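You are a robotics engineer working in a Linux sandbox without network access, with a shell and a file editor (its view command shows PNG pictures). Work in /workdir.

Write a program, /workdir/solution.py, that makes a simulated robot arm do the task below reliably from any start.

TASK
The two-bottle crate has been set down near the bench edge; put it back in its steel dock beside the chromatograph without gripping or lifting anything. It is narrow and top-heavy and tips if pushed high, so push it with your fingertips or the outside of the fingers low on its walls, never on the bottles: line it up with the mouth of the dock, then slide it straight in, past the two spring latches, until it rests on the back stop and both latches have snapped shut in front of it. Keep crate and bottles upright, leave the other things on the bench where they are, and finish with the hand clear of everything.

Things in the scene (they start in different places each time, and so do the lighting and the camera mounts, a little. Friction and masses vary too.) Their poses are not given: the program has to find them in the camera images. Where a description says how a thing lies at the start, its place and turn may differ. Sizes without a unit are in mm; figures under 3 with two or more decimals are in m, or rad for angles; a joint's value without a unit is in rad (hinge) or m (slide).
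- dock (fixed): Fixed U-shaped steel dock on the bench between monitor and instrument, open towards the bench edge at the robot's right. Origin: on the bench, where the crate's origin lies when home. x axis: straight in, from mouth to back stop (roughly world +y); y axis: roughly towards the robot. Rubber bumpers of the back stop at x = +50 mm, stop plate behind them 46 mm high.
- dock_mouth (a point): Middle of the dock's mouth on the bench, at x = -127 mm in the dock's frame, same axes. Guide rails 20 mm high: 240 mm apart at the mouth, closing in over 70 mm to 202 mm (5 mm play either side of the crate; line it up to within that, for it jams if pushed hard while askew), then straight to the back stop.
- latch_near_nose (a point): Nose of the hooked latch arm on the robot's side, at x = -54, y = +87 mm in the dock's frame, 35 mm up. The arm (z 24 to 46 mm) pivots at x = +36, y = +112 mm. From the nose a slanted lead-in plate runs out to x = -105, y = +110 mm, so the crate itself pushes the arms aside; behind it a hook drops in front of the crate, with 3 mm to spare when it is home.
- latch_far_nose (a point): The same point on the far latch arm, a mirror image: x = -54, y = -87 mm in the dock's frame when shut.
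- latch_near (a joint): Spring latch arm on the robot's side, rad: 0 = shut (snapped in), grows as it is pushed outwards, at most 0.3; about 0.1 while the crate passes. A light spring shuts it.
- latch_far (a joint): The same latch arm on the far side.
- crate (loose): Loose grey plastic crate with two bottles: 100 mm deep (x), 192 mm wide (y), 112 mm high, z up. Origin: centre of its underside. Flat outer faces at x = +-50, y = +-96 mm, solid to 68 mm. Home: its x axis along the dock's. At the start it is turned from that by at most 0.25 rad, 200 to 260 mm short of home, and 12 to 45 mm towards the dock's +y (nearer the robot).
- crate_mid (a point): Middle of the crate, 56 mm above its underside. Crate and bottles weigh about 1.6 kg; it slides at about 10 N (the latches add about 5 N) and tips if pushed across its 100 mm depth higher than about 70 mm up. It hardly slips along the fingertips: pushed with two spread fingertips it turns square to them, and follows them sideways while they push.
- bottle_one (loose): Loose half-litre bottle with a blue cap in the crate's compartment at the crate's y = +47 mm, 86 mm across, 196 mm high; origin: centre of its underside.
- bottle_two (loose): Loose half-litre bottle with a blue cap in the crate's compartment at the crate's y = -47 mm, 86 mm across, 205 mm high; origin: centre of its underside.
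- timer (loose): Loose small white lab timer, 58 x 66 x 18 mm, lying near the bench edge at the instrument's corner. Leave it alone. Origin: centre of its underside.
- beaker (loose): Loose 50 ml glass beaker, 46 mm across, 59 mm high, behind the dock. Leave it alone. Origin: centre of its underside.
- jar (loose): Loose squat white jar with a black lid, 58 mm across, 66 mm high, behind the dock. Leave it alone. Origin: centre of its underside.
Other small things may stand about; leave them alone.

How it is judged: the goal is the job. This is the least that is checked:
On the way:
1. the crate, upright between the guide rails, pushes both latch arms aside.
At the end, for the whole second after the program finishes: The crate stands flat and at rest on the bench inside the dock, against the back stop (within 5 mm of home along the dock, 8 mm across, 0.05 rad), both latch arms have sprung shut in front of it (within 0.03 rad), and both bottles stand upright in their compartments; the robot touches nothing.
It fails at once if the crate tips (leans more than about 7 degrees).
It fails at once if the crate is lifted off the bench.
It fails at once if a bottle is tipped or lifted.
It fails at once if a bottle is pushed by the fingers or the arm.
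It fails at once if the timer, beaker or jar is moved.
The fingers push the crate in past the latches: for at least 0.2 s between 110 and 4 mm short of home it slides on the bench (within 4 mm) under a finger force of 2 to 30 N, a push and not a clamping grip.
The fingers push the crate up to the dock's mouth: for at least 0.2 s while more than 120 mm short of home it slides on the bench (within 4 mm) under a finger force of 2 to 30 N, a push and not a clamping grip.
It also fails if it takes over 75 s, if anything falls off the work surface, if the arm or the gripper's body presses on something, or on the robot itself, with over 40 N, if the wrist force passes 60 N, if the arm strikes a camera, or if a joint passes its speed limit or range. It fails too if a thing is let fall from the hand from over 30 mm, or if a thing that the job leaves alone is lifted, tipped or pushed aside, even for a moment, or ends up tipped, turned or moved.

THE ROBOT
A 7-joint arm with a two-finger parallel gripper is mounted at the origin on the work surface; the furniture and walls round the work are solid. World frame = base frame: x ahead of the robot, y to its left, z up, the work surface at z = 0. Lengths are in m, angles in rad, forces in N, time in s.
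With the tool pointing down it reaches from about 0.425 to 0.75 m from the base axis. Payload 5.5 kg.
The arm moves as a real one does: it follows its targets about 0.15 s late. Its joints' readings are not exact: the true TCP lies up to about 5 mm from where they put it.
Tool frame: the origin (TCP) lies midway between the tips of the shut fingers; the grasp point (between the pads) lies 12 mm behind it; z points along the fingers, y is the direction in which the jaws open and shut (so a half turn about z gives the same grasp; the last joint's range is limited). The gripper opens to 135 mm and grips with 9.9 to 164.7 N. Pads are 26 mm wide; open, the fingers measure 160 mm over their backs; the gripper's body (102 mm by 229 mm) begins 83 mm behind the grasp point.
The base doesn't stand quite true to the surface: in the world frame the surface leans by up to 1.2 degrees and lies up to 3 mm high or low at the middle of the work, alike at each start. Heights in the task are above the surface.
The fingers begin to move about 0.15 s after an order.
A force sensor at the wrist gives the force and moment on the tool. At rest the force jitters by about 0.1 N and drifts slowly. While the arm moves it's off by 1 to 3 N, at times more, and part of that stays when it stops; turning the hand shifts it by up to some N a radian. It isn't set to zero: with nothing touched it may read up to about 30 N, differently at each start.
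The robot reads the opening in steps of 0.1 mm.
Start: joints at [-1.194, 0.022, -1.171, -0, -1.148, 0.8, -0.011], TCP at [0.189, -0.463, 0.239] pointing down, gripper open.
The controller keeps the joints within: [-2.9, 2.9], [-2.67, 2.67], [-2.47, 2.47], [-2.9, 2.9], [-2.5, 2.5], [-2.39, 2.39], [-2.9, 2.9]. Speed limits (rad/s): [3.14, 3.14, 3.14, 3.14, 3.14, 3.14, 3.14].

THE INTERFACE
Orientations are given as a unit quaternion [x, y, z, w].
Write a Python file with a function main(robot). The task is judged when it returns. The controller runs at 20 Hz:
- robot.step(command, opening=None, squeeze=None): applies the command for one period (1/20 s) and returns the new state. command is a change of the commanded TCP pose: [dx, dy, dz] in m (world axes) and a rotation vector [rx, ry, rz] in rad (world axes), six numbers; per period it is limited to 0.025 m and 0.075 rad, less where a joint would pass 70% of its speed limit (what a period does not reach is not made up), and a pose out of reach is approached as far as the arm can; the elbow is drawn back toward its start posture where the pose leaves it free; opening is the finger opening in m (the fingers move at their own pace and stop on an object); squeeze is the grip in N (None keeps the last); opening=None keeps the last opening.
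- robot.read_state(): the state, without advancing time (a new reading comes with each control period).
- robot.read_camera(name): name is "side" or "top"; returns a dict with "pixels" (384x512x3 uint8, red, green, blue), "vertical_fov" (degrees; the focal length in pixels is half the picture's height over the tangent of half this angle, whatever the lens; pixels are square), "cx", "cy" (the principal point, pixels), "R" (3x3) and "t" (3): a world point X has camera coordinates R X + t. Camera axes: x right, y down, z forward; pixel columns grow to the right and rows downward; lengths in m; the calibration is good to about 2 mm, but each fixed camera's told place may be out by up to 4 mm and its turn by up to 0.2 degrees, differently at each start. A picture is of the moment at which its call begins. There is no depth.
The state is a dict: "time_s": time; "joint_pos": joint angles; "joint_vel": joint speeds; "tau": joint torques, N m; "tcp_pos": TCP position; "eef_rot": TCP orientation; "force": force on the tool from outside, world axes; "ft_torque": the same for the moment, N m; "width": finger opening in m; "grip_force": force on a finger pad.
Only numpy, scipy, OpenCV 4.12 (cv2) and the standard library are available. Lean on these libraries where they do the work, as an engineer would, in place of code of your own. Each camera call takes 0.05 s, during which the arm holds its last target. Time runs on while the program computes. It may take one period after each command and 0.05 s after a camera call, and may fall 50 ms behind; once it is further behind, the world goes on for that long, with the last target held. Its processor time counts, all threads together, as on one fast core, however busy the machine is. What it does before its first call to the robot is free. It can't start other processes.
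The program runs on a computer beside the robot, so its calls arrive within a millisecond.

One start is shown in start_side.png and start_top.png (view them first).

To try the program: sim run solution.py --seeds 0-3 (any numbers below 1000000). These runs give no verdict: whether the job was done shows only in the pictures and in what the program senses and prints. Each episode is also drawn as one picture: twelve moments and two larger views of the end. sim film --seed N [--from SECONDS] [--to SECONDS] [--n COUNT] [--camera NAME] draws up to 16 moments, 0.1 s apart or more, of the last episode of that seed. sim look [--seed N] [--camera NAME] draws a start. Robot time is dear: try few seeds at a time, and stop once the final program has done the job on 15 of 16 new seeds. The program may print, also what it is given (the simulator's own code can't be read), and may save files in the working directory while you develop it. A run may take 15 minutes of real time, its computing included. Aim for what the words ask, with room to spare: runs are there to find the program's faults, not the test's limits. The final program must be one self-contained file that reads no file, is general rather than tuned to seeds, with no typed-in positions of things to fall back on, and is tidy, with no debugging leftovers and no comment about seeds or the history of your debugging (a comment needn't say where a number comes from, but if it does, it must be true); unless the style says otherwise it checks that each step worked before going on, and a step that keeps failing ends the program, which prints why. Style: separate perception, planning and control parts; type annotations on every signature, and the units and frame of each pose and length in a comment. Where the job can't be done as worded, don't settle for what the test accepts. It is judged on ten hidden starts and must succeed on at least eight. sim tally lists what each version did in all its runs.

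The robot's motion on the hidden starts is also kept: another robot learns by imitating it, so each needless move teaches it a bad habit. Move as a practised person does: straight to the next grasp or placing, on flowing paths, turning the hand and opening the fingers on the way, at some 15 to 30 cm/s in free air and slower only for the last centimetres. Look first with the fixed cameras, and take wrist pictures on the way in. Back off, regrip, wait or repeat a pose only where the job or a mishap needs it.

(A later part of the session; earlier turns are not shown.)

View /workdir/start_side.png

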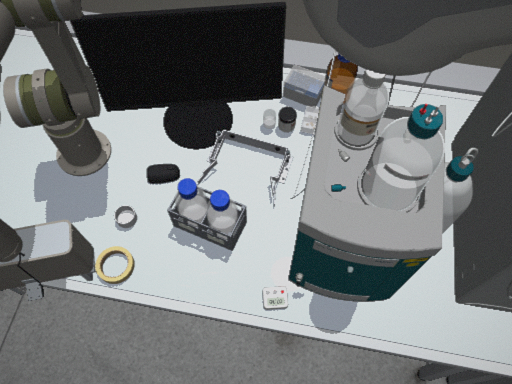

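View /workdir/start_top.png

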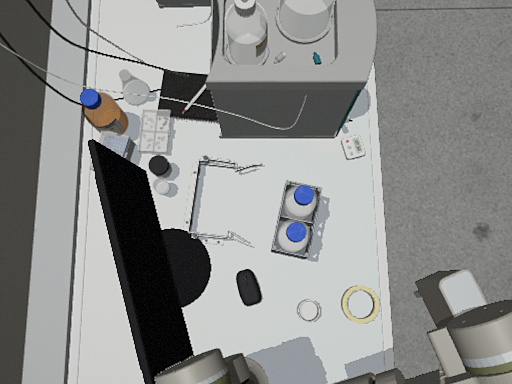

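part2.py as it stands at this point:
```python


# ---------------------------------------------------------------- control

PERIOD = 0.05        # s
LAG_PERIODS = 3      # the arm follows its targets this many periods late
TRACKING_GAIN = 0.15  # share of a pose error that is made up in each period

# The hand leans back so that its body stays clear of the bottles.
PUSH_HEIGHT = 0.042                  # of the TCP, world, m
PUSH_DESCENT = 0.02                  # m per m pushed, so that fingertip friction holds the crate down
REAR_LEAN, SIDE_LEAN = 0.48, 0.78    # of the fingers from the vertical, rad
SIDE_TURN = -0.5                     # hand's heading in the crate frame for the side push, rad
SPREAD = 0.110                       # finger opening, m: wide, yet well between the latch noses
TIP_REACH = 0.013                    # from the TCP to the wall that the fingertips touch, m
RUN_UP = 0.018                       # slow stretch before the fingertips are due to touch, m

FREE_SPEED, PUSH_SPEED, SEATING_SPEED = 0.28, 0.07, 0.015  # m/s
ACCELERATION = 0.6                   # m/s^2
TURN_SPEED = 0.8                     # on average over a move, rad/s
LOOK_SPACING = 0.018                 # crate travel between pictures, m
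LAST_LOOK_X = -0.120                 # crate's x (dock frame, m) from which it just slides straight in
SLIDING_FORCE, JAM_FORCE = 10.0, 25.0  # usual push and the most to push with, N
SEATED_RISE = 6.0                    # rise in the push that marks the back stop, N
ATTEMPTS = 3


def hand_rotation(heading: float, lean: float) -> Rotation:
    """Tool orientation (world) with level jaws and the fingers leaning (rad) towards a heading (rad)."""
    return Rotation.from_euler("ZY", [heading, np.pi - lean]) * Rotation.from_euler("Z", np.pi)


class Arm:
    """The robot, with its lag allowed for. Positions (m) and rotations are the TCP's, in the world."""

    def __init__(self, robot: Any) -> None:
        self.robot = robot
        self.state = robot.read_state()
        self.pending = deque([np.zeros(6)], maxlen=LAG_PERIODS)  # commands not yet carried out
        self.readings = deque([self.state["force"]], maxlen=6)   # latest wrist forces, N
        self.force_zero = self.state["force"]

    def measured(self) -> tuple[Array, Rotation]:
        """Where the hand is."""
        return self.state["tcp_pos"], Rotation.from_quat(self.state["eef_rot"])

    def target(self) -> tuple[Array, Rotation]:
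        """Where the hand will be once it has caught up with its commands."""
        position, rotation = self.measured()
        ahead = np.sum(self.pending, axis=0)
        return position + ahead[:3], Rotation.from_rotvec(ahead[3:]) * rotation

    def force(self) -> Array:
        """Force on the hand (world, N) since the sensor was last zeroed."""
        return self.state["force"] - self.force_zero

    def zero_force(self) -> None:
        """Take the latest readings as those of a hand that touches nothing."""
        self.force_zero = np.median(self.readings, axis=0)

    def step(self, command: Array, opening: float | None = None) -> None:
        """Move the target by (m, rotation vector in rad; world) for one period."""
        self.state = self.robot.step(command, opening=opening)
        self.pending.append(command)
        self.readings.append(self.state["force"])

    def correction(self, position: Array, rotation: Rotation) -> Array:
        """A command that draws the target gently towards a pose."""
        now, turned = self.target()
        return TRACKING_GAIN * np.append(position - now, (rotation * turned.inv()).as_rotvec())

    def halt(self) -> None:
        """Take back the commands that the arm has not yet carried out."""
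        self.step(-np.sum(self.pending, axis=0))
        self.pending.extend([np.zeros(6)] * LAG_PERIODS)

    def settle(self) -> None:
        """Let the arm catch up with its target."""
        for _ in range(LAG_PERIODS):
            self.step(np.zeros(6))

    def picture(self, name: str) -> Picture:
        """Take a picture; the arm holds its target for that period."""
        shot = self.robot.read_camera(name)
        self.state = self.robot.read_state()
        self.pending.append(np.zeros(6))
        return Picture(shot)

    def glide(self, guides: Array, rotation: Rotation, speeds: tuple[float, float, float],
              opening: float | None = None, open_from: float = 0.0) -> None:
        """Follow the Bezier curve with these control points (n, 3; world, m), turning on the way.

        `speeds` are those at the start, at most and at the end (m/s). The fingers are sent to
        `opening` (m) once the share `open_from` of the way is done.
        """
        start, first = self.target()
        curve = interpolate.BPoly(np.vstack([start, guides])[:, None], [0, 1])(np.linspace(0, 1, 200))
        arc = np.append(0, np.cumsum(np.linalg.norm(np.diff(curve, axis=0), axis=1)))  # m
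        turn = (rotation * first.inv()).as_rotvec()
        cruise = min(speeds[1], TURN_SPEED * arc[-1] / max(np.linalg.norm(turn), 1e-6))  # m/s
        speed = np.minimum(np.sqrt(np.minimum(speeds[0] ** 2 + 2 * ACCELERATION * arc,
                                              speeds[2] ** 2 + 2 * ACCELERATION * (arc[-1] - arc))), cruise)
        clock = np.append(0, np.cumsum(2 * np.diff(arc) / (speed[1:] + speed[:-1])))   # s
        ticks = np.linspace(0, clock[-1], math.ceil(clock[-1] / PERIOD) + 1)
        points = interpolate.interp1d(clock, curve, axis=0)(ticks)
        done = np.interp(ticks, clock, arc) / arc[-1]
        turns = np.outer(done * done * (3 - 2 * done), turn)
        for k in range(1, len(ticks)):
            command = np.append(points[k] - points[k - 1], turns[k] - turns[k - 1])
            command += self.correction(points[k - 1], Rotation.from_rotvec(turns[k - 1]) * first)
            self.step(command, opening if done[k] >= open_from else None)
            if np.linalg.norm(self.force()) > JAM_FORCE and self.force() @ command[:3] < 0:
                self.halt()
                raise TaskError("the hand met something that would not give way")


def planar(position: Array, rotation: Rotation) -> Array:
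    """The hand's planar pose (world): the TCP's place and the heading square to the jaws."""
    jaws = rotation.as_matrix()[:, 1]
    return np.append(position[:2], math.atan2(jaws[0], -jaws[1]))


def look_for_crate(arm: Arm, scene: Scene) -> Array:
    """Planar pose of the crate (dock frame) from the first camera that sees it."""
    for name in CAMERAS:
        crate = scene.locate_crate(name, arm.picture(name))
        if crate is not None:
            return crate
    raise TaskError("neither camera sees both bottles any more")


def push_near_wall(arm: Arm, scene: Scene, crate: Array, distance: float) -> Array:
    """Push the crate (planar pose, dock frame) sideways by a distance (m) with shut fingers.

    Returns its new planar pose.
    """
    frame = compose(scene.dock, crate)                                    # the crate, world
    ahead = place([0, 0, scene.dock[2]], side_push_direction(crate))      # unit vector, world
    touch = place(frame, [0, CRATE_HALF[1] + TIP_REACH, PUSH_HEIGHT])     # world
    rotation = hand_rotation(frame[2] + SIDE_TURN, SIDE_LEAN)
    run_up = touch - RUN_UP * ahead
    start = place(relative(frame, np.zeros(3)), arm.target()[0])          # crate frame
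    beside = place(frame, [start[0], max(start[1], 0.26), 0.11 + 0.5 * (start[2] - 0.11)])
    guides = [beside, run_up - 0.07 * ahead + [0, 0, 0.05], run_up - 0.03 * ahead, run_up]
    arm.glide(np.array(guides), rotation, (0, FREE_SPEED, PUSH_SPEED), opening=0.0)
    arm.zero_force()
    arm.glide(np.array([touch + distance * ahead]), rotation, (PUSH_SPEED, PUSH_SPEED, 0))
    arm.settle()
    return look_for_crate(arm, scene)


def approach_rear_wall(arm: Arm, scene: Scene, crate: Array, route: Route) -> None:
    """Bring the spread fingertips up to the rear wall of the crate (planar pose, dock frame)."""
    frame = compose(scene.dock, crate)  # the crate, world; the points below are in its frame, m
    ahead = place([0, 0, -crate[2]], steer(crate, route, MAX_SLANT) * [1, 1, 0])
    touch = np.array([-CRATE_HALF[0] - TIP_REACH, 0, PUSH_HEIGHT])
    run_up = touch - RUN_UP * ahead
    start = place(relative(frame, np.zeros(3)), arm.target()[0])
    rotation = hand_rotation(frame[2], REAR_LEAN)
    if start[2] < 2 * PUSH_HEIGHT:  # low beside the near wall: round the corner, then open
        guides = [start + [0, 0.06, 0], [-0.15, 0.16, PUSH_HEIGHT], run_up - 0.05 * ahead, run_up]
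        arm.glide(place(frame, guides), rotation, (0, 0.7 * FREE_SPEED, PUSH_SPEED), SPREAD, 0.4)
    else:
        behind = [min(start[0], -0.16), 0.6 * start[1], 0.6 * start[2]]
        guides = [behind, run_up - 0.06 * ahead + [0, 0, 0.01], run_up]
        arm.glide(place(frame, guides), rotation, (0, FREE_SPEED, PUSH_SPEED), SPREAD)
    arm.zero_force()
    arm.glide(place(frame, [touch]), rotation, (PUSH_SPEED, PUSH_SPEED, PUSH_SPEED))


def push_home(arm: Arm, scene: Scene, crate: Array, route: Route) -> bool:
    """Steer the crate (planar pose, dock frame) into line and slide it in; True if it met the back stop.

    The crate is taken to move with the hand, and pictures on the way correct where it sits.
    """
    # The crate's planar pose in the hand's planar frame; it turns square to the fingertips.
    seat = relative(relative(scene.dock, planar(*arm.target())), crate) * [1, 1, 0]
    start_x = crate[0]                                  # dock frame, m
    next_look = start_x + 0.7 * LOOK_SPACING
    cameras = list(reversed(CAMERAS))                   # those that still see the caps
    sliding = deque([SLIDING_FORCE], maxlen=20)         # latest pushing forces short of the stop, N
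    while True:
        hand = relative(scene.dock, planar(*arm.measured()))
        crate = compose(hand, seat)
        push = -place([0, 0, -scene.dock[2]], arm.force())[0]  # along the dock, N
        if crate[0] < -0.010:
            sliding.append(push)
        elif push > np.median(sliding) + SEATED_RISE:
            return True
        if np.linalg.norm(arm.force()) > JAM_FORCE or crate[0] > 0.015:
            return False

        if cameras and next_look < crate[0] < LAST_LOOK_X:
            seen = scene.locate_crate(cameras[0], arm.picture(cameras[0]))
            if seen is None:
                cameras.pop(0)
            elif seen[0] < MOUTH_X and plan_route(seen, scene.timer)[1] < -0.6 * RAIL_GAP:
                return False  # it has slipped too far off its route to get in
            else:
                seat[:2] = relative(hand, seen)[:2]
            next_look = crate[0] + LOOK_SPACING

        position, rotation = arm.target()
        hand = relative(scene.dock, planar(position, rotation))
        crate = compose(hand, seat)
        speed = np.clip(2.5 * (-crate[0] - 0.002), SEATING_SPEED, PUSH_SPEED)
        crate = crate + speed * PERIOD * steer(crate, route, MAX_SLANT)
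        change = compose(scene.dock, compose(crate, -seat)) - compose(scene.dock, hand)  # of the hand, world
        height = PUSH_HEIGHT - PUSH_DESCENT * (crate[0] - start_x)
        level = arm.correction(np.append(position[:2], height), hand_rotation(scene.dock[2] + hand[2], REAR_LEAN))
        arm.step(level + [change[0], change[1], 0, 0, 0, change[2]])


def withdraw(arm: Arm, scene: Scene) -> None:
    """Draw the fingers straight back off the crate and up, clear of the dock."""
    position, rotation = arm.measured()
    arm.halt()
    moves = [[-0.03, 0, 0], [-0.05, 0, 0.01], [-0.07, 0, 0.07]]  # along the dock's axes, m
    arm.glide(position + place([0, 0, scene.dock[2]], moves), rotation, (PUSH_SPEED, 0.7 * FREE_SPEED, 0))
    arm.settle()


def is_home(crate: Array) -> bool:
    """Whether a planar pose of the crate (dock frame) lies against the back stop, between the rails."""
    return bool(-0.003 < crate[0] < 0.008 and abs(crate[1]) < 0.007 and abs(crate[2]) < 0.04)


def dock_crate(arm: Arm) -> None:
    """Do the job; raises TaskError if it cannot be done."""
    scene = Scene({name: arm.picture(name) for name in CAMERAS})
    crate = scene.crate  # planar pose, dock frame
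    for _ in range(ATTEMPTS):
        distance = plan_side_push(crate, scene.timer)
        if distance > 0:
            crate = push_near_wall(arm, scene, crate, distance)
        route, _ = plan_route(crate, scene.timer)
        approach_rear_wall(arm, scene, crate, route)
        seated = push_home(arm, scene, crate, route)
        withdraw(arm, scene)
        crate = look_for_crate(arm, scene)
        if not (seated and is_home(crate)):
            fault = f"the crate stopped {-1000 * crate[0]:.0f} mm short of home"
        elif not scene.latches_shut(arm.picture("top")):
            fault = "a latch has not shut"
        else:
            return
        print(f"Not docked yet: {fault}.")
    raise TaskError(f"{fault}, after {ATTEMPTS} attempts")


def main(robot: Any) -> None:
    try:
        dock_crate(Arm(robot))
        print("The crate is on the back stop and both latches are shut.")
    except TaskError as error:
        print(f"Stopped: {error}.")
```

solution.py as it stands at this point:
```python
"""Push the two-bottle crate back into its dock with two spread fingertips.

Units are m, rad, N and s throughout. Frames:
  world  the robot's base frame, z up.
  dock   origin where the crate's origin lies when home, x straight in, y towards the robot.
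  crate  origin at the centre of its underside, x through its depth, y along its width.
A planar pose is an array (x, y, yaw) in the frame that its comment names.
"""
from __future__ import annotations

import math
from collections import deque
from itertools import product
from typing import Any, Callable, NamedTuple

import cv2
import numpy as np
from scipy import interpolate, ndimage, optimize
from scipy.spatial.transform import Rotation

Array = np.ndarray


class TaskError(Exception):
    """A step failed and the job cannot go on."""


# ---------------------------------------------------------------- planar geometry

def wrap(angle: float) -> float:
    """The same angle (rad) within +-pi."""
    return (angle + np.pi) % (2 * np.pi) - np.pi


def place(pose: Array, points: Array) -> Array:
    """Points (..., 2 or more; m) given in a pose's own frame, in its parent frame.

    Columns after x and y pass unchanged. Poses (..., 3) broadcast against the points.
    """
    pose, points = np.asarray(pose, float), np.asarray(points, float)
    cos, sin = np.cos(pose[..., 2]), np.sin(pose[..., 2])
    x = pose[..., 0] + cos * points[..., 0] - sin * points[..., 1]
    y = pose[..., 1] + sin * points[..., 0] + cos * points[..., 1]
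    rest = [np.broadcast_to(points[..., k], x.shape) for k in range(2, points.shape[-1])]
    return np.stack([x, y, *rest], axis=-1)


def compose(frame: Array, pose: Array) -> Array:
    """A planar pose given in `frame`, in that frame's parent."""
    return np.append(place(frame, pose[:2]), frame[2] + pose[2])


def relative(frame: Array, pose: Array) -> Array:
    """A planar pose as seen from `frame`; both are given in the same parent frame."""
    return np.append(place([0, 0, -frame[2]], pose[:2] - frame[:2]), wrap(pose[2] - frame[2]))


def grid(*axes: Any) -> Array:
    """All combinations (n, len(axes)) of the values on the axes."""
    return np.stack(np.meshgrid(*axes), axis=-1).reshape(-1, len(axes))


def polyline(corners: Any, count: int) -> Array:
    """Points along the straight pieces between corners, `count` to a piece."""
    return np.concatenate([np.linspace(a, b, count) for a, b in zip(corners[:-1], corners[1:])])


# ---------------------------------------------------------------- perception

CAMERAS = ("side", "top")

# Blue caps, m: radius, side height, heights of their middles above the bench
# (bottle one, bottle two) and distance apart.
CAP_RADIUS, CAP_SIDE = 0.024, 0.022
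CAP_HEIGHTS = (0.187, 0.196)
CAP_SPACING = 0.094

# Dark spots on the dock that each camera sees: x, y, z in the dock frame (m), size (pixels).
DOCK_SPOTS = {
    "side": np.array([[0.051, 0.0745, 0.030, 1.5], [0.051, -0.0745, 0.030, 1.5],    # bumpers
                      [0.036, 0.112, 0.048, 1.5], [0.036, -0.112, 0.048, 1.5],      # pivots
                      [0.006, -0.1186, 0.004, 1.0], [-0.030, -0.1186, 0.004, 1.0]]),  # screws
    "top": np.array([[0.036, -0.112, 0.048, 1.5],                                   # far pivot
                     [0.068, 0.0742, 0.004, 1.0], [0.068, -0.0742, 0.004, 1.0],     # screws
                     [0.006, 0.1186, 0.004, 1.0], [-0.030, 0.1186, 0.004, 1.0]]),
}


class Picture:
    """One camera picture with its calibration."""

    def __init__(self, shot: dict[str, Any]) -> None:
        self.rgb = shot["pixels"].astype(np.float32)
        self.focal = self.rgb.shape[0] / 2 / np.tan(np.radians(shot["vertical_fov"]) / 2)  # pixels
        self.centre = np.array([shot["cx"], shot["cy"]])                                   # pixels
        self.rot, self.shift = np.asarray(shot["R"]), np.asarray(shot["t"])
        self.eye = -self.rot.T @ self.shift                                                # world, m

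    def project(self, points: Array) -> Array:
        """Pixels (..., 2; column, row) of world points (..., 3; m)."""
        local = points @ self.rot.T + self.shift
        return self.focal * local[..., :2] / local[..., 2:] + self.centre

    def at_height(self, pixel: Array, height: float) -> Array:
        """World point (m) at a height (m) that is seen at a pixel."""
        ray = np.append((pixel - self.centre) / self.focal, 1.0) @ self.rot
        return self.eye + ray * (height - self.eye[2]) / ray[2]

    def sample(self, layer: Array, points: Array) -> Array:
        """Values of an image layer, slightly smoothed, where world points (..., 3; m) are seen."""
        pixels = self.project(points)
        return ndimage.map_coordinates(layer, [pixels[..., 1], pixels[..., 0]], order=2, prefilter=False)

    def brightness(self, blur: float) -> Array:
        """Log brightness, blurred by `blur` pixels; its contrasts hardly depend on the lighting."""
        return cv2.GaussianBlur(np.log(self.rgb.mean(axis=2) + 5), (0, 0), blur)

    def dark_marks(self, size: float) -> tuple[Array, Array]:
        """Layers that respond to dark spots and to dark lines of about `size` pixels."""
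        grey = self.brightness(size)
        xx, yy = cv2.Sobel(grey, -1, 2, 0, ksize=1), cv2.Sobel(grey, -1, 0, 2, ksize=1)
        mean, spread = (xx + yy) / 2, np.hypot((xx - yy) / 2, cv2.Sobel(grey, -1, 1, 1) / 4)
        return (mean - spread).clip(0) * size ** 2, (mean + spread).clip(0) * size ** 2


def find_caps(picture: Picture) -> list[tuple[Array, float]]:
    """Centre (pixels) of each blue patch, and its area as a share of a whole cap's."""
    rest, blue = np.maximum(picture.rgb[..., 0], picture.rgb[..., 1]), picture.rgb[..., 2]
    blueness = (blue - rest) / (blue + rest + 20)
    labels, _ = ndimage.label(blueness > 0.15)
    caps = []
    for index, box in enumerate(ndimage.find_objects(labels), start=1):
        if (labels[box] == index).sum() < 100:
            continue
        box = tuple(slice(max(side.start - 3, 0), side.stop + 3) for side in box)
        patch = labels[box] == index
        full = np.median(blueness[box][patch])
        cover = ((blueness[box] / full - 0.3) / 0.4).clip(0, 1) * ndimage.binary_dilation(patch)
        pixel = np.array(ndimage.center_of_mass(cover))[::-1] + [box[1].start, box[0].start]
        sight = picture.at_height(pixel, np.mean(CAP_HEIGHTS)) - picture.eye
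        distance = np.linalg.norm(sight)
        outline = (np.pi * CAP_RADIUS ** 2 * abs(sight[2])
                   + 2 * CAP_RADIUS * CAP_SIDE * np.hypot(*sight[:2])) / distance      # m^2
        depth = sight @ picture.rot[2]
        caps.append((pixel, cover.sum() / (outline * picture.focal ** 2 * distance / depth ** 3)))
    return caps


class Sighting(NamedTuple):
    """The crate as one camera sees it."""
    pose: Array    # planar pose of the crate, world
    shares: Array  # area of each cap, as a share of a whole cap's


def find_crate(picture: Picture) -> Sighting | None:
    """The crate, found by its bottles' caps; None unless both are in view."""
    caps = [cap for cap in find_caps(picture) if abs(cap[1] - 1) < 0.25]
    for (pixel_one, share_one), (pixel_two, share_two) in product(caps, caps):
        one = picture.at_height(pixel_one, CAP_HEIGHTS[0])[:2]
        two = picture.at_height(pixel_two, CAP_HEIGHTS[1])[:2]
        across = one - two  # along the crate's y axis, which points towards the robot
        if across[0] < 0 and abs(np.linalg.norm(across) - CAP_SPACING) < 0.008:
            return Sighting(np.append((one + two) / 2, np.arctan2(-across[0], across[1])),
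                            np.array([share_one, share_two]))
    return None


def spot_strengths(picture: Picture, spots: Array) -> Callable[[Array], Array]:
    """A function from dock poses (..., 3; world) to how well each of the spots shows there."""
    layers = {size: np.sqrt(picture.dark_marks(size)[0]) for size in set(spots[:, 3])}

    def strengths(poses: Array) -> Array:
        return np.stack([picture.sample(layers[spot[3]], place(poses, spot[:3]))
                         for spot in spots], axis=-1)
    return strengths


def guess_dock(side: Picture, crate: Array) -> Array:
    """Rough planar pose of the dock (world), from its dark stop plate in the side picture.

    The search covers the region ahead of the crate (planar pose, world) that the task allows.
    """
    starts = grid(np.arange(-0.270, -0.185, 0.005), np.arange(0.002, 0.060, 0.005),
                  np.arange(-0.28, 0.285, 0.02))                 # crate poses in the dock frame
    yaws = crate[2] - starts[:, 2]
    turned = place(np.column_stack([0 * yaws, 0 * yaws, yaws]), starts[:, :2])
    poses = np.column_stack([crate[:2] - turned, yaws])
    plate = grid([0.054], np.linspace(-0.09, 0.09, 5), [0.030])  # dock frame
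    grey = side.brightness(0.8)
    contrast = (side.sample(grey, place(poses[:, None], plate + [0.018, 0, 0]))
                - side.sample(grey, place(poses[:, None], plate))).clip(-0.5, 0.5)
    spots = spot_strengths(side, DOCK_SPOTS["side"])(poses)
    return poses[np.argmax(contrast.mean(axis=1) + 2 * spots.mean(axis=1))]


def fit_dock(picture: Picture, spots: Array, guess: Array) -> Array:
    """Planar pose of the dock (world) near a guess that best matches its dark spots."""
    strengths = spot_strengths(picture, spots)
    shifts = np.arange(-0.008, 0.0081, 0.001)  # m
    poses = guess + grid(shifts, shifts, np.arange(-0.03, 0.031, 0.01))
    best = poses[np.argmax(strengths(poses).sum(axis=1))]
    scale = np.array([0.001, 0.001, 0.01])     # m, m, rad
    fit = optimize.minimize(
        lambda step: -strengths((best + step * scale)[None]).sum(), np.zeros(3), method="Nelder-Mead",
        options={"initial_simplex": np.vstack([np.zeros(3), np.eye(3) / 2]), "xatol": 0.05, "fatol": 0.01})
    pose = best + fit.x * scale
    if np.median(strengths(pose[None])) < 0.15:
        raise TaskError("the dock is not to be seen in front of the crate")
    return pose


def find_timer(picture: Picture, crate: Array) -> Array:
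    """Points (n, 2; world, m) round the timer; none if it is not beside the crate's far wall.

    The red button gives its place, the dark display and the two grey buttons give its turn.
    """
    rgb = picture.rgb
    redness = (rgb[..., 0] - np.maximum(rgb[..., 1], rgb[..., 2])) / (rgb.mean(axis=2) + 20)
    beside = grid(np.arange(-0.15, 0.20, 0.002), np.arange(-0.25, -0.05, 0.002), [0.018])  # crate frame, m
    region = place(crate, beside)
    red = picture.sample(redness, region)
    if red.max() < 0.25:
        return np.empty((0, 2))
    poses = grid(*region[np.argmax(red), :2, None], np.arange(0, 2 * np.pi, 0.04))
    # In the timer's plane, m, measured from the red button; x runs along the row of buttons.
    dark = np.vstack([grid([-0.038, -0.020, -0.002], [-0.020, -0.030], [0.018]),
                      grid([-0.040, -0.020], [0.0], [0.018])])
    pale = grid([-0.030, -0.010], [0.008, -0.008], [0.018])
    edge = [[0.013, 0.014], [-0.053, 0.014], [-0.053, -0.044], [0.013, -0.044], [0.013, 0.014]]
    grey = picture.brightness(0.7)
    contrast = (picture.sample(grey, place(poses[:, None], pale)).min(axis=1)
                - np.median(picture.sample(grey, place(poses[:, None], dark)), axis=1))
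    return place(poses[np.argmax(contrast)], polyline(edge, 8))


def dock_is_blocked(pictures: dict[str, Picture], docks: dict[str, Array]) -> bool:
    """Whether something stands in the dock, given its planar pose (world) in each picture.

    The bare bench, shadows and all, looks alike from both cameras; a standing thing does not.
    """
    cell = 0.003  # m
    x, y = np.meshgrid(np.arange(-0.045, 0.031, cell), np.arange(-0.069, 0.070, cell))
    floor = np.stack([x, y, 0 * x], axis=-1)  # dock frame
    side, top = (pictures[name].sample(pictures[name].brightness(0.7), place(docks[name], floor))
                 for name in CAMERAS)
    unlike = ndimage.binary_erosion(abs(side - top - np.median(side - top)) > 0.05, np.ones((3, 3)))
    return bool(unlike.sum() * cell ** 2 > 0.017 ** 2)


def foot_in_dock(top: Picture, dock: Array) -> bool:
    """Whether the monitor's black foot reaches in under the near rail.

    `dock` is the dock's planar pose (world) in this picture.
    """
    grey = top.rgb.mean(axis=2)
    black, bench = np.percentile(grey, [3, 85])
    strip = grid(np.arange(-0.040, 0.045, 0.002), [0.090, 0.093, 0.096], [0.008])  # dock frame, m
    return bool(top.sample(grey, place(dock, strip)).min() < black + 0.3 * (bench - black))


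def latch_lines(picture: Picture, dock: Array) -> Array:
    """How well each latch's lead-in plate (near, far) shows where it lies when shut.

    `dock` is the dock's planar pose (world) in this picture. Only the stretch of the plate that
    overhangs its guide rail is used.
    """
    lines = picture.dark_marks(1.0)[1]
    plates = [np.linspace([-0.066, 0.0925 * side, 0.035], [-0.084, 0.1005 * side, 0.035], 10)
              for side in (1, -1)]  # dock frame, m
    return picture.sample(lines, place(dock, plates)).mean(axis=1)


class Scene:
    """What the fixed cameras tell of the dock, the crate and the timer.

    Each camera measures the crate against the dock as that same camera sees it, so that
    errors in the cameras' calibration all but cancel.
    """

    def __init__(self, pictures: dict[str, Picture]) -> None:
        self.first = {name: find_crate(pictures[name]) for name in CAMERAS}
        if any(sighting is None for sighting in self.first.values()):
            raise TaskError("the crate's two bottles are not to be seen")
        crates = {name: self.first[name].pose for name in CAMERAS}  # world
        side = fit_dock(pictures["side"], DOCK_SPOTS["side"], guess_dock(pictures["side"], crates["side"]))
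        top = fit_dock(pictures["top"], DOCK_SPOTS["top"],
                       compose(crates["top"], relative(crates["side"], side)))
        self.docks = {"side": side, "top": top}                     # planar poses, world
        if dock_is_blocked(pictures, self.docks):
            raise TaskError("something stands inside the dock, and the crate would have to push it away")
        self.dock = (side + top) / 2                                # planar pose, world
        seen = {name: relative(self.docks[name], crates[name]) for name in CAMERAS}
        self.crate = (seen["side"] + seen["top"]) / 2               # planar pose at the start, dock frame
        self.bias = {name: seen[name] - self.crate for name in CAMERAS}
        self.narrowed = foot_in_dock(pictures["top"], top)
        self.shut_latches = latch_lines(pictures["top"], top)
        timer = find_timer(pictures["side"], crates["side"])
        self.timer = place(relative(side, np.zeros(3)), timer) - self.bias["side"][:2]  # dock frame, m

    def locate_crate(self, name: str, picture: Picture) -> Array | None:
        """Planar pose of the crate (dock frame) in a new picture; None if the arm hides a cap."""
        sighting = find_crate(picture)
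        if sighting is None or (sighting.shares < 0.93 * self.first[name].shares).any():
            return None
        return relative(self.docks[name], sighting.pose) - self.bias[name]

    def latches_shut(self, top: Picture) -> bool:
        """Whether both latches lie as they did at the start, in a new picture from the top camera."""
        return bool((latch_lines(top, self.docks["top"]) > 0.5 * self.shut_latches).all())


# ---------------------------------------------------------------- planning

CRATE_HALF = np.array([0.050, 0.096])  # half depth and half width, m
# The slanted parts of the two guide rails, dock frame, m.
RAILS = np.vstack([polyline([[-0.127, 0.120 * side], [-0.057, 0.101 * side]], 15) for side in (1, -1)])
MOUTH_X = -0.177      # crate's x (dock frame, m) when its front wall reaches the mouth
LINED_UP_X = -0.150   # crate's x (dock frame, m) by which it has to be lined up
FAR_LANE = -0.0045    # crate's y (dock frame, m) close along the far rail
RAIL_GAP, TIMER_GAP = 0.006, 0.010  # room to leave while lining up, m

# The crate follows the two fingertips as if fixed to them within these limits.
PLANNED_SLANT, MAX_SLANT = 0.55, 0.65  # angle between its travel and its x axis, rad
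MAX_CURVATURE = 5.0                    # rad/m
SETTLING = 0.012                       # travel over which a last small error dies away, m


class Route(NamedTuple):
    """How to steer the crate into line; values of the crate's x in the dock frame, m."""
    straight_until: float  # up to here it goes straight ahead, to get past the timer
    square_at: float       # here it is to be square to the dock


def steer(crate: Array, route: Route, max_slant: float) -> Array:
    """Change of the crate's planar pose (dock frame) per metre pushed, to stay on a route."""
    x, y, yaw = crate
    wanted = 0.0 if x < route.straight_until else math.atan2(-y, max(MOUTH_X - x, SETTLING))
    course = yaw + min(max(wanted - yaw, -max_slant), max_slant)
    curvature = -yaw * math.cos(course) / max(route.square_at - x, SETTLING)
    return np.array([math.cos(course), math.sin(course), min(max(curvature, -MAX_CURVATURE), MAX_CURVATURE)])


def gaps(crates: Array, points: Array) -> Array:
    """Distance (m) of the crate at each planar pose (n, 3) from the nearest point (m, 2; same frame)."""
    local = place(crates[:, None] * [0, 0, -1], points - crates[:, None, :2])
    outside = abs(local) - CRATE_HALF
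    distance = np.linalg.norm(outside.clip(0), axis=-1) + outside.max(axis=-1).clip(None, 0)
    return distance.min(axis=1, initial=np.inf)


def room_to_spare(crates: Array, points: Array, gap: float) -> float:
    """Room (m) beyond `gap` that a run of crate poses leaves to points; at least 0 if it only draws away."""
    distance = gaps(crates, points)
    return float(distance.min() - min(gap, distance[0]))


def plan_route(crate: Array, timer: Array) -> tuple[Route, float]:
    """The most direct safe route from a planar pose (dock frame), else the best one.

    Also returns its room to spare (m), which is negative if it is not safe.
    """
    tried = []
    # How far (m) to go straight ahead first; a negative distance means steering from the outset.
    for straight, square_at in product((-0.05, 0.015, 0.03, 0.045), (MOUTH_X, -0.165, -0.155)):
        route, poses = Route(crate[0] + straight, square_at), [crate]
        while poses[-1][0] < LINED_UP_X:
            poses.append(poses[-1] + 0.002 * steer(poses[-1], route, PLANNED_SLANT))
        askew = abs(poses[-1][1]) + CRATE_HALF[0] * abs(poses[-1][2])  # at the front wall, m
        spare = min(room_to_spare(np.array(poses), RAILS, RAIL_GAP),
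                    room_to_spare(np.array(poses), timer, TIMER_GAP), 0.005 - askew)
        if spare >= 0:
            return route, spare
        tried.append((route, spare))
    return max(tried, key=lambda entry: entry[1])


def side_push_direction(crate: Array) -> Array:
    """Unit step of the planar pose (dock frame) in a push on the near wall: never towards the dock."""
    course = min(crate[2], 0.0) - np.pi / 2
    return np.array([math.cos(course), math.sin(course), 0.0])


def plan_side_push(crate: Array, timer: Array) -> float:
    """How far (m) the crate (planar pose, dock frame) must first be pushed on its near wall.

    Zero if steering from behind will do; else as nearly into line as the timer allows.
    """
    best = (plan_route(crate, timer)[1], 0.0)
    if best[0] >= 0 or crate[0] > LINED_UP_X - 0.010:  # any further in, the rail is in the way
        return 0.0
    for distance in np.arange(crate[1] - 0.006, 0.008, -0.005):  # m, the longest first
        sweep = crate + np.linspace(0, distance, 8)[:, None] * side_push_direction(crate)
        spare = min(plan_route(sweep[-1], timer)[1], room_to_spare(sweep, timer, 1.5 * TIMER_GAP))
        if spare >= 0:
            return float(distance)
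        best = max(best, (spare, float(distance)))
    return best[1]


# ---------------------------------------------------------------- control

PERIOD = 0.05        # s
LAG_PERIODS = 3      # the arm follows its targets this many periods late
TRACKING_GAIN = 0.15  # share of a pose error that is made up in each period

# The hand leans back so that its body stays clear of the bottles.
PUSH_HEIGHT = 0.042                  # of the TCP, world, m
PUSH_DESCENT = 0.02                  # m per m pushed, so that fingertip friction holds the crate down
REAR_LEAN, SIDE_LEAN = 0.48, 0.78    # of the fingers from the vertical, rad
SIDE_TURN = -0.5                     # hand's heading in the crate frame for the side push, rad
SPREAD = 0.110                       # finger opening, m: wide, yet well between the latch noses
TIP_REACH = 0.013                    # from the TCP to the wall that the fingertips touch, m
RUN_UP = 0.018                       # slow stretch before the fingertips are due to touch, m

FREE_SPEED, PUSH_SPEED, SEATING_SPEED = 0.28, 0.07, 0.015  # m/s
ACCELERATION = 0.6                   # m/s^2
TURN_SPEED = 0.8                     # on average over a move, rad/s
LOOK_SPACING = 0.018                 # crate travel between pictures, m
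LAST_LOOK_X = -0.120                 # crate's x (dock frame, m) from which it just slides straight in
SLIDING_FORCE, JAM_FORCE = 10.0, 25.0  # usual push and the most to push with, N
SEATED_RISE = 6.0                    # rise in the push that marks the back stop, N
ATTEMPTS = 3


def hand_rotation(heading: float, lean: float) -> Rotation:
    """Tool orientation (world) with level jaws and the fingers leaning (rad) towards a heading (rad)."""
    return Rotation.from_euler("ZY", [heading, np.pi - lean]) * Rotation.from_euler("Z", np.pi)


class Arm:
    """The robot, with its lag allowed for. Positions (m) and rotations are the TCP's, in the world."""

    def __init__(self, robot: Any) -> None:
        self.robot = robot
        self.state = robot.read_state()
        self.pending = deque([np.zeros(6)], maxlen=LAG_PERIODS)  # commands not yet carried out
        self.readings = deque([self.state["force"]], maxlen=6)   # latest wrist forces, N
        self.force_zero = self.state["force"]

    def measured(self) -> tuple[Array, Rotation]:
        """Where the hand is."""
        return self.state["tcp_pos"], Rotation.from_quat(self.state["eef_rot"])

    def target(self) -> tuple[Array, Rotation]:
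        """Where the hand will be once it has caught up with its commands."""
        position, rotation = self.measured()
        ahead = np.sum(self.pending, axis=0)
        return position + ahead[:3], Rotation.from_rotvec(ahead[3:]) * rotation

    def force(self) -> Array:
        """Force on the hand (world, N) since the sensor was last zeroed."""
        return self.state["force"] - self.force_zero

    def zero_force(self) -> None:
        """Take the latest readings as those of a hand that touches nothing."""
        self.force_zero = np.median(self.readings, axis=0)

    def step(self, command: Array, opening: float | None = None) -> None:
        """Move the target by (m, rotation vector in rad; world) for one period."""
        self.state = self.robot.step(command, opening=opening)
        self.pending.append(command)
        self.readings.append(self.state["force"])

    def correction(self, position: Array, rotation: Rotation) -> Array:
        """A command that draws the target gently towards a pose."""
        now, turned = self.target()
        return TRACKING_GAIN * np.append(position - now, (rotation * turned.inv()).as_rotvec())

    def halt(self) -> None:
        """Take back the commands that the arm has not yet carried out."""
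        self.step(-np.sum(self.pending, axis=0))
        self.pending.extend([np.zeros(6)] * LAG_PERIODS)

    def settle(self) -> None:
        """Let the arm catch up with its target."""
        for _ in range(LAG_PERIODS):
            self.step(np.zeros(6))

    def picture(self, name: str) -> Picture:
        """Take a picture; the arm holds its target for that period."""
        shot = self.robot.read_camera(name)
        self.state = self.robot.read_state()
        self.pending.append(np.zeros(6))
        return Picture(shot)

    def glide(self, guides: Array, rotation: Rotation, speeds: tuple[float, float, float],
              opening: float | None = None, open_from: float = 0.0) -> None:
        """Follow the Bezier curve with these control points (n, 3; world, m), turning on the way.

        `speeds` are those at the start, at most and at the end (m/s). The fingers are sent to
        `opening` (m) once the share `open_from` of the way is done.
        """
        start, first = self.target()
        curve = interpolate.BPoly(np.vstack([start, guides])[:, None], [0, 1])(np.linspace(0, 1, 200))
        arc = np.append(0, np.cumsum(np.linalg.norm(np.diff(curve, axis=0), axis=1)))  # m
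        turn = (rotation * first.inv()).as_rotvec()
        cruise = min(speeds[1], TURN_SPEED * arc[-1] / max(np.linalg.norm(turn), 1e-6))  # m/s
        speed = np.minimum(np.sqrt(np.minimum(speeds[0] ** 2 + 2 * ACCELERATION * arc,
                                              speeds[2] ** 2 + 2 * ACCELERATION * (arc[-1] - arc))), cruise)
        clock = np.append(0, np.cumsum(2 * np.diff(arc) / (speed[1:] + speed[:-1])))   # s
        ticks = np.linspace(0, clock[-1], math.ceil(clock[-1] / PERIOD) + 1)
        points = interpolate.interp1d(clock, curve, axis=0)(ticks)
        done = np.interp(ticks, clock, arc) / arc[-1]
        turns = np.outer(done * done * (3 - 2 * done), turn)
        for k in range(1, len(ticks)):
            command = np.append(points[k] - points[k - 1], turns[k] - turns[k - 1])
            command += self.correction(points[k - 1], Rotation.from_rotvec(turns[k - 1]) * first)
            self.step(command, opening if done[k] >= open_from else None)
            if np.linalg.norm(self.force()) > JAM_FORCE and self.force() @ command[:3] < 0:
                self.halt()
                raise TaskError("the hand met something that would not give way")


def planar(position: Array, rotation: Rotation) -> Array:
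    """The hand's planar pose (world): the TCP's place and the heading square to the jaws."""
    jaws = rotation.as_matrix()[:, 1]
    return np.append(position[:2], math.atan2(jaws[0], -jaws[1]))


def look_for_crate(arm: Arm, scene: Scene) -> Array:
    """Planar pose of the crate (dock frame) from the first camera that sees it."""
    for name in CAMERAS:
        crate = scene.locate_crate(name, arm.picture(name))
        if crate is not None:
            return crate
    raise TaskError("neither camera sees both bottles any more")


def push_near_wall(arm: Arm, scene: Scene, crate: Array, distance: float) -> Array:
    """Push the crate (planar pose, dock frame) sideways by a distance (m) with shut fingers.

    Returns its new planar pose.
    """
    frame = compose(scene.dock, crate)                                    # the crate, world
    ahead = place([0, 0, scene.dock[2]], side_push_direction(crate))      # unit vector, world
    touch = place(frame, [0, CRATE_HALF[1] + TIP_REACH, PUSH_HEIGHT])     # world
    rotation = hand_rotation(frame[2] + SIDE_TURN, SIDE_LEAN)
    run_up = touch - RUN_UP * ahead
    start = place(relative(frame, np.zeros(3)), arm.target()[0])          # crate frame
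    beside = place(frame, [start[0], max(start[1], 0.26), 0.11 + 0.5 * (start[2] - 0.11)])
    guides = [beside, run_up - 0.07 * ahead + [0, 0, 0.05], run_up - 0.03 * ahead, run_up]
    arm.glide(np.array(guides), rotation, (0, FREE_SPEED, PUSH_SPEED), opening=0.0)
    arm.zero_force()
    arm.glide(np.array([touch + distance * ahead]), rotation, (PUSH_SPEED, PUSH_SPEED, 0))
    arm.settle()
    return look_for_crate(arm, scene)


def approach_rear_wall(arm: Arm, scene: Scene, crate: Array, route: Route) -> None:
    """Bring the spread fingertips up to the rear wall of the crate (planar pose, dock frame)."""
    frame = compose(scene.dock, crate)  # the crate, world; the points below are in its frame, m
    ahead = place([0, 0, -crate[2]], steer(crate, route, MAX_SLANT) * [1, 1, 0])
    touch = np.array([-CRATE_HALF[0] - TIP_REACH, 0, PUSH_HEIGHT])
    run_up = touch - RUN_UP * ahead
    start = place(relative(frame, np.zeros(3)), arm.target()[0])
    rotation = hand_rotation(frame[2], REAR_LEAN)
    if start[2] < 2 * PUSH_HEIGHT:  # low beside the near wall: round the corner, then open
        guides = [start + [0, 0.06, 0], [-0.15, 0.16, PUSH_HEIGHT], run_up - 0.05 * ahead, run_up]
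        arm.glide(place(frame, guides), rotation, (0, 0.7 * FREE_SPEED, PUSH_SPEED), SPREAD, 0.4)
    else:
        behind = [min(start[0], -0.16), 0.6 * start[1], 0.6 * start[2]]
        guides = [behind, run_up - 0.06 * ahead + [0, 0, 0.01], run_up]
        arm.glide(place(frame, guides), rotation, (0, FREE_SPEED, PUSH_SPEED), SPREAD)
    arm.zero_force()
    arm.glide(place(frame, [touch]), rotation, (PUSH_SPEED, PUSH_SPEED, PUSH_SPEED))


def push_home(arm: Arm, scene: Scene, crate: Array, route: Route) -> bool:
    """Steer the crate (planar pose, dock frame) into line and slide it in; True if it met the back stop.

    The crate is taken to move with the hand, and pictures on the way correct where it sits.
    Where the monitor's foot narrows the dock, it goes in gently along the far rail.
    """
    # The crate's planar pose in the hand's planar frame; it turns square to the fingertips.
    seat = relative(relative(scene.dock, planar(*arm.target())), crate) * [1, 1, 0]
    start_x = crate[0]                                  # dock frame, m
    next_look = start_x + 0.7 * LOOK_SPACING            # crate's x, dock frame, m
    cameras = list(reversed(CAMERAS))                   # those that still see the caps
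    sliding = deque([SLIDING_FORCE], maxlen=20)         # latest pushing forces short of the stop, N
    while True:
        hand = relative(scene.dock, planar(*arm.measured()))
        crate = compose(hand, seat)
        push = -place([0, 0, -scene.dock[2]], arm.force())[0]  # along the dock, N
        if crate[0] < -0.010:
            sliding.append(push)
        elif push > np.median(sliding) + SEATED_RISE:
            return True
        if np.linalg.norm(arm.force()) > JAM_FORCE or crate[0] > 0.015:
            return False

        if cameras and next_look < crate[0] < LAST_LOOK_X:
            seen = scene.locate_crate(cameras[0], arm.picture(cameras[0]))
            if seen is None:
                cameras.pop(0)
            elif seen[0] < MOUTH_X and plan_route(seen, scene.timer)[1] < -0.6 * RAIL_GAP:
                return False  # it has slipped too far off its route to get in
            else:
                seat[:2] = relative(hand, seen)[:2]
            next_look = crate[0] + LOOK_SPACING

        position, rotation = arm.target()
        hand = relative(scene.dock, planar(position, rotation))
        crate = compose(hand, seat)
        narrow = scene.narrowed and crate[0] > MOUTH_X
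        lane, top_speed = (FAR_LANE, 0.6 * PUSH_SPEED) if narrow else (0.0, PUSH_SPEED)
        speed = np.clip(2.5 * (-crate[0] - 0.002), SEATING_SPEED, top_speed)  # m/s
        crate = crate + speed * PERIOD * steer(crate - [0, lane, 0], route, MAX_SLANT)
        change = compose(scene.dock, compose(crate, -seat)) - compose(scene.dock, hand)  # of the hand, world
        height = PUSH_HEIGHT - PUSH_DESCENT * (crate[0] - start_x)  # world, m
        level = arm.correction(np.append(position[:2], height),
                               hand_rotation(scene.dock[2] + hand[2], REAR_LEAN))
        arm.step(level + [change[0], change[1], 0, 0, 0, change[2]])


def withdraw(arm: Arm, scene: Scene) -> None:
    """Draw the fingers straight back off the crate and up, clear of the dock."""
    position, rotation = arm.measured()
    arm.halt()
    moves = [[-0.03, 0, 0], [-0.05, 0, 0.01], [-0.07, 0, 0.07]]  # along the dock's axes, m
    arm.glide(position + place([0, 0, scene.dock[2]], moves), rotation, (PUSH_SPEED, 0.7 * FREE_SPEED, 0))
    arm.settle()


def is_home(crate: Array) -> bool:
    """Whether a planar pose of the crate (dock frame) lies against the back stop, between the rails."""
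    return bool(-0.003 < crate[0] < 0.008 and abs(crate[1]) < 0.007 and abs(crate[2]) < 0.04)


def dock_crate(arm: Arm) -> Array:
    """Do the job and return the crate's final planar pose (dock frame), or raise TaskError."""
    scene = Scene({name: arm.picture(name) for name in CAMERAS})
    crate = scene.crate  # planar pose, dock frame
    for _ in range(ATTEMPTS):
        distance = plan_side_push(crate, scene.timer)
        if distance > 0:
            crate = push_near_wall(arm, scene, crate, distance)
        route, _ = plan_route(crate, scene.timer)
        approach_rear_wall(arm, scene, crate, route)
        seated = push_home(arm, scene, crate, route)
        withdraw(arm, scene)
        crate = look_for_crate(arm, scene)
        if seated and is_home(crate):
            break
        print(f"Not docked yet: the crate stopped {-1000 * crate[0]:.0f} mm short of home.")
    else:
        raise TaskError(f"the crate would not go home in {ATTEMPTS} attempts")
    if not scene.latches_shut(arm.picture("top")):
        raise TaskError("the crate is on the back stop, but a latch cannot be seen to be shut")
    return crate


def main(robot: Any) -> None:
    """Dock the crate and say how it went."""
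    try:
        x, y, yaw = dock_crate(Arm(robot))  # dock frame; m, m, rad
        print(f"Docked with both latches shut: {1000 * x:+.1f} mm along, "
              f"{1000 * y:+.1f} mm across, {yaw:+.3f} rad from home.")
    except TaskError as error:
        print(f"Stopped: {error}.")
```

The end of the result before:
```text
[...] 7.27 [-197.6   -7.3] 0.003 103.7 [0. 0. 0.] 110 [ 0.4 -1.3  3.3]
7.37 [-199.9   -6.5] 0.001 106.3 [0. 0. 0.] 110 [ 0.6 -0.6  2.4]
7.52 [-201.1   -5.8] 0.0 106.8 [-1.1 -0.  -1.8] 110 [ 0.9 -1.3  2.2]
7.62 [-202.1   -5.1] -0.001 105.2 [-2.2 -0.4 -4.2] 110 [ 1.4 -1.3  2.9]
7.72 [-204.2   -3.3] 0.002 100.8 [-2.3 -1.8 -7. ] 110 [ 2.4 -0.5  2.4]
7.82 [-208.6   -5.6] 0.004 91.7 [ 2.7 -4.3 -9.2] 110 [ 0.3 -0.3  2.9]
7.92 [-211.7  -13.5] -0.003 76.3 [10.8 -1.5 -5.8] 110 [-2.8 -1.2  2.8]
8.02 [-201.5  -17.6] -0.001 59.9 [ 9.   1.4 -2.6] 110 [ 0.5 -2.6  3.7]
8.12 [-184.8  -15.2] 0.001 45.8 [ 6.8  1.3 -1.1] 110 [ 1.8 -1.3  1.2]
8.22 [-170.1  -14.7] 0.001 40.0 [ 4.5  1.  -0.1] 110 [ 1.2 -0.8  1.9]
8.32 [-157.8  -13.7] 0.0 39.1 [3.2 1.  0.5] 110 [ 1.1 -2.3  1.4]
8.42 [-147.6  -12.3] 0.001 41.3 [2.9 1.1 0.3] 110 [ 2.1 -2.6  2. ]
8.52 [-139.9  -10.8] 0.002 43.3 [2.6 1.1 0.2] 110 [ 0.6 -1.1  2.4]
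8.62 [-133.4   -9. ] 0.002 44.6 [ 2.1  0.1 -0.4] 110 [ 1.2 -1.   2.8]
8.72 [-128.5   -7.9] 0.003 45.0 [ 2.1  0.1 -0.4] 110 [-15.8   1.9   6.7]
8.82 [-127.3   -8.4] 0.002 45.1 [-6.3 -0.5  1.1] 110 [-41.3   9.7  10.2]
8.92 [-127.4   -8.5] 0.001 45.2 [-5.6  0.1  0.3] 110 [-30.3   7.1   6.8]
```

```bash
cd /workdir; python3 - <<'E'
s=open('solution.py').read()
a=s.index("def foot_in_dock");b=s.index("def latch_lines");s=s[:a]+s[b:]
for x in ['''        self.narrowed = foot_in_dock(pictures["top"], top)
''','''FAR_LANE = -0.0045    # crate's y (dock frame, m) close along the far rail
''','''    Where the monitor's foot narrows the dock, it goes in gently along the far rail.
''','''        narrow = scene.narrowed and crate[0] > MOUTH_X
''','''        lane, top_speed = (FAR_LANE, 0.6 * PUSH_SPEED) if narrow else (0.0, PUSH_SPEED)
''']:
    assert x in s; s=s.replace(x,'')
s=s.replace("SEATING_SPEED, top_speed)","SEATING_SPEED, PUSH_SPEED)").replace("crate - [0, lane, 0]","crate")
s=s.replace('''        crate = look_for_crate(arm, scene)
        if seated and is_home(crate):
            break
        print(f"Not docked yet: the crate stopped {-1000 * crate[0]:.0f} mm short of home.")
''','''        before, crate = crate, look_for_crate(arm, scene)
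        if seated and is_home(crate):
            break
        print(f"Not docked yet: the crate stopped {-1000 * crate[0]:.0f} mm short of home.")
        if crate[0] - before[0] < 0.003:
            raise TaskError("pushing gets the crate no further; something blocks its way")
''')
open('solution.py','w').write(s)
E
sed -n '/^# ----.* planning/,/^def plan_route/p;/^def is_home/,$p' solution.py; grep -n "lane\|narrow" solution.py | grep -v plane; sim run solution.py --seeds 200-207 | grep -v drawn
```

```text
# ---------------------------------------------------------------- planning

CRATE_HALF = np.array([0.050, 0.096])  # half depth and half width, m
# The slanted parts of the two guide rails, dock frame, m.
RAILS = np.vstack([polyline([[-0.127, 0.120 * side], [-0.057, 0.101 * side]], 15) for side in (1, -1)])
MOUTH_X = -0.177      # crate's x (dock frame, m) when its front wall reaches the mouth
LINED_UP_X = -0.150   # crate's x (dock frame, m) by which it has to be lined up
RAIL_GAP, TIMER_GAP = 0.006, 0.010  # room to leave while lining up, m

# The crate follows the two fingertips as if fixed to them within these limits.
PLANNED_SLANT, MAX_SLANT = 0.55, 0.65  # angle between its travel and its x axis, rad
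MAX_CURVATURE = 5.0                    # rad/m
SETTLING = 0.012                       # travel over which a last small error dies away, m


class Route(NamedTuple):
    """How to steer the crate into line; values of the crate's x in the dock frame, m."""
    straight_until: float  # up to here it goes straight ahead, to get past the timer
    square_at: float       # here it is to be square to the dock


def steer(crate: Array, route: Route, max_slant: float) -> Array:
    """Change of the crate's planar pose (dock frame) per metre pushed, to stay on a route."""
    x, y, yaw = crate
    wanted = 0.0 if x < route.straight_until else math.atan2(-y, max(MOUTH_X - x, SETTLING))
    course = yaw + min(max(wanted - yaw, -max_slant), max_slant)
    curvature = -yaw * math.cos(course) / max(route.square_at - x, SETTLING)
    return np.array([math.cos(course), math.sin(course), min(max(curvature, -MAX_CURVATURE), MAX_CURVATURE)])


def gaps(crates: Array, points: Array) -> Array:
    """Distance (m) of the crate at each planar pose (n, 3) from the nearest point (m, 2; same frame)."""
    local = place(crates[:, None] * [0, 0, -1], points - crates[:, None, :2])
    outside = abs(local) - CRATE_HALF
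    distance = np.linalg.norm(outside.clip(0), axis=-1) + outside.max(axis=-1).clip(None, 0)
    return distance.min(axis=1, initial=np.inf)


def room_to_spare(crates: Array, points: Array, gap: float) -> float:
    """Room (m) beyond `gap` that a run of crate poses leaves to points; at least 0 if it only draws away."""
    distance = gaps(crates, points)
    return float(distance.min() - min(gap, distance[0]))


def plan_route(crate: Array, timer: Array) -> tuple[Route, float]:
def is_home(crate: Array) -> bool:
    """Whether a planar pose of the crate (dock frame) lies against the back stop, between the rails."""
    return bool(-0.003 < crate[0] < 0.008 and abs(crate[1]) < 0.007 and abs(crate[2]) < 0.04)


def dock_crate(arm: Arm) -> Array:
    """Do the job and return the crate's final planar pose (dock frame), or raise TaskError."""
    scene = Scene({name: arm.picture(name) for name in CAMERAS})
    crate = scene.crate  # planar pose, dock frame
    for _ in range(ATTEMPTS):
        distance = plan_side_push(crate, scene.timer)
        if distance > 0:
            crate = push_near_wall(arm, scene, crate, distance)
        route, _ = plan_route(crate, scene.timer)
        approach_rear_wall(arm, scene, crate, route)
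        seated = push_home(arm, scene, crate, route)
        withdraw(arm, scene)
        before, crate = crate, look_for_crate(arm, scene)
        if seated and is_home(crate):
            break
        print(f"Not docked yet: the crate stopped {-1000 * crate[0]:.0f} mm short of home.")
        if crate[0] - before[0] < 0.003:
            raise TaskError("pushing gets the crate no further; something blocks its way")
    else:
        raise TaskError(f"the crate would not go home in {ATTEMPTS} attempts")
    if not scene.latches_shut(arm.picture("top")):
        raise TaskError("the crate is on the back stop, but a latch cannot be seen to be shut")
    return crate


def main(robot: Any) -> None:
    """Dock the crate and say how it went."""
    try:
        x, y, yaw = dock_crate(Arm(robot))  # dock frame; m, m, rad
        print(f"Docked with both latches shut: {1000 * x:+.1f} mm along, "
              f"{1000 * y:+.1f} mm across, {yaw:+.3f} rad from home.")
    except TaskError as error:
        print(f"Stopped: {error}.")
seed 200: ran (9.57 s, 0.07 s of it while the program computed)
  peaks (forces smoothed over 0.04 s; joint_speed as a share of its limit): {'wrist_N': 20.2, 'joint_speed': 0.24}
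  printed:
    Docked with both latches shut: -0.7 mm along, +0.0 mm across, -0.001 rad from home.
seed 201: ran (11.44 s, 0.09 s of it while the program computed)
  peaks (forces smoothed over 0.04 s; joint_speed as a share of its limit): {'wrist_N': 18.72, 'joint_speed': 0.27}
  printed:
    Docked with both latches shut: +2.3 mm along, -0.5 mm across, -0.004 rad from home.
seed 202: ran (9.64 s, 0.09 s of it while the program computed)
  peaks (forces smoothed over 0.04 s; joint_speed as a share of its limit): {'wrist_N': 21.63, 'joint_speed': 0.25}
  printed:
    Docked with both latches shut: -0.7 mm along, +0.7 mm across, -0.003 rad from home.
seed 203: ran (1.49 s, 0.09 s of it while the program computed)
  peaks (forces smoothed over 0.04 s; joint_speed as a share of its limit): {'wrist_N': 0.04, 'joint_speed': 0.0}
  printed:
    Stopped: something stands inside the dock, and the crate would have to push it away.
seed 204: ran (1.54 s, 0.14 s of it while the program computed)
  peaks (forces smoothed over 0.04 s; joint_speed as a share of its limit): {'wrist_N': 0.04, 'joint_speed': 0.0}
  printed:
    Stopped: something stands inside the dock, and the crate would have to push it away.
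seed 205: ran (16.88 s, 0.23 s of it while the program computed)
  peaks (forces smoothed over 0.04 s; joint_speed as a share of its limit): {'wrist_N': 18.96, 'joint_speed': 0.34}
  printed:
    Not docked yet: the crate stopped 194 mm short of home.
    Docked with both latches shut: -1.1 mm along, +0.4 mm across, +0.005 rad from home.
seed 206: ran (11.09 s, 0.09 s of it while the program computed)
  peaks (forces smoothed over 0.04 s; joint_speed as a share of its limit): {'wrist_N': 18.78, 'joint_speed': 0.32}
  printed:
    Docked with both latches shut: +0.3 mm along, -1.4 mm across, -0.002 rad from home.
seed 207: ran (9.07 s, 0.12 s of it while the program computed)
  peaks (forces smoothed over 0.04 s; joint_speed as a share of its limit): {'wrist_N': 21.39, 'joint_speed': 0.26}
  printed:
    Stopped: the crate is on the back stop, but a latch cannot be seen to be shut.
8 run
```

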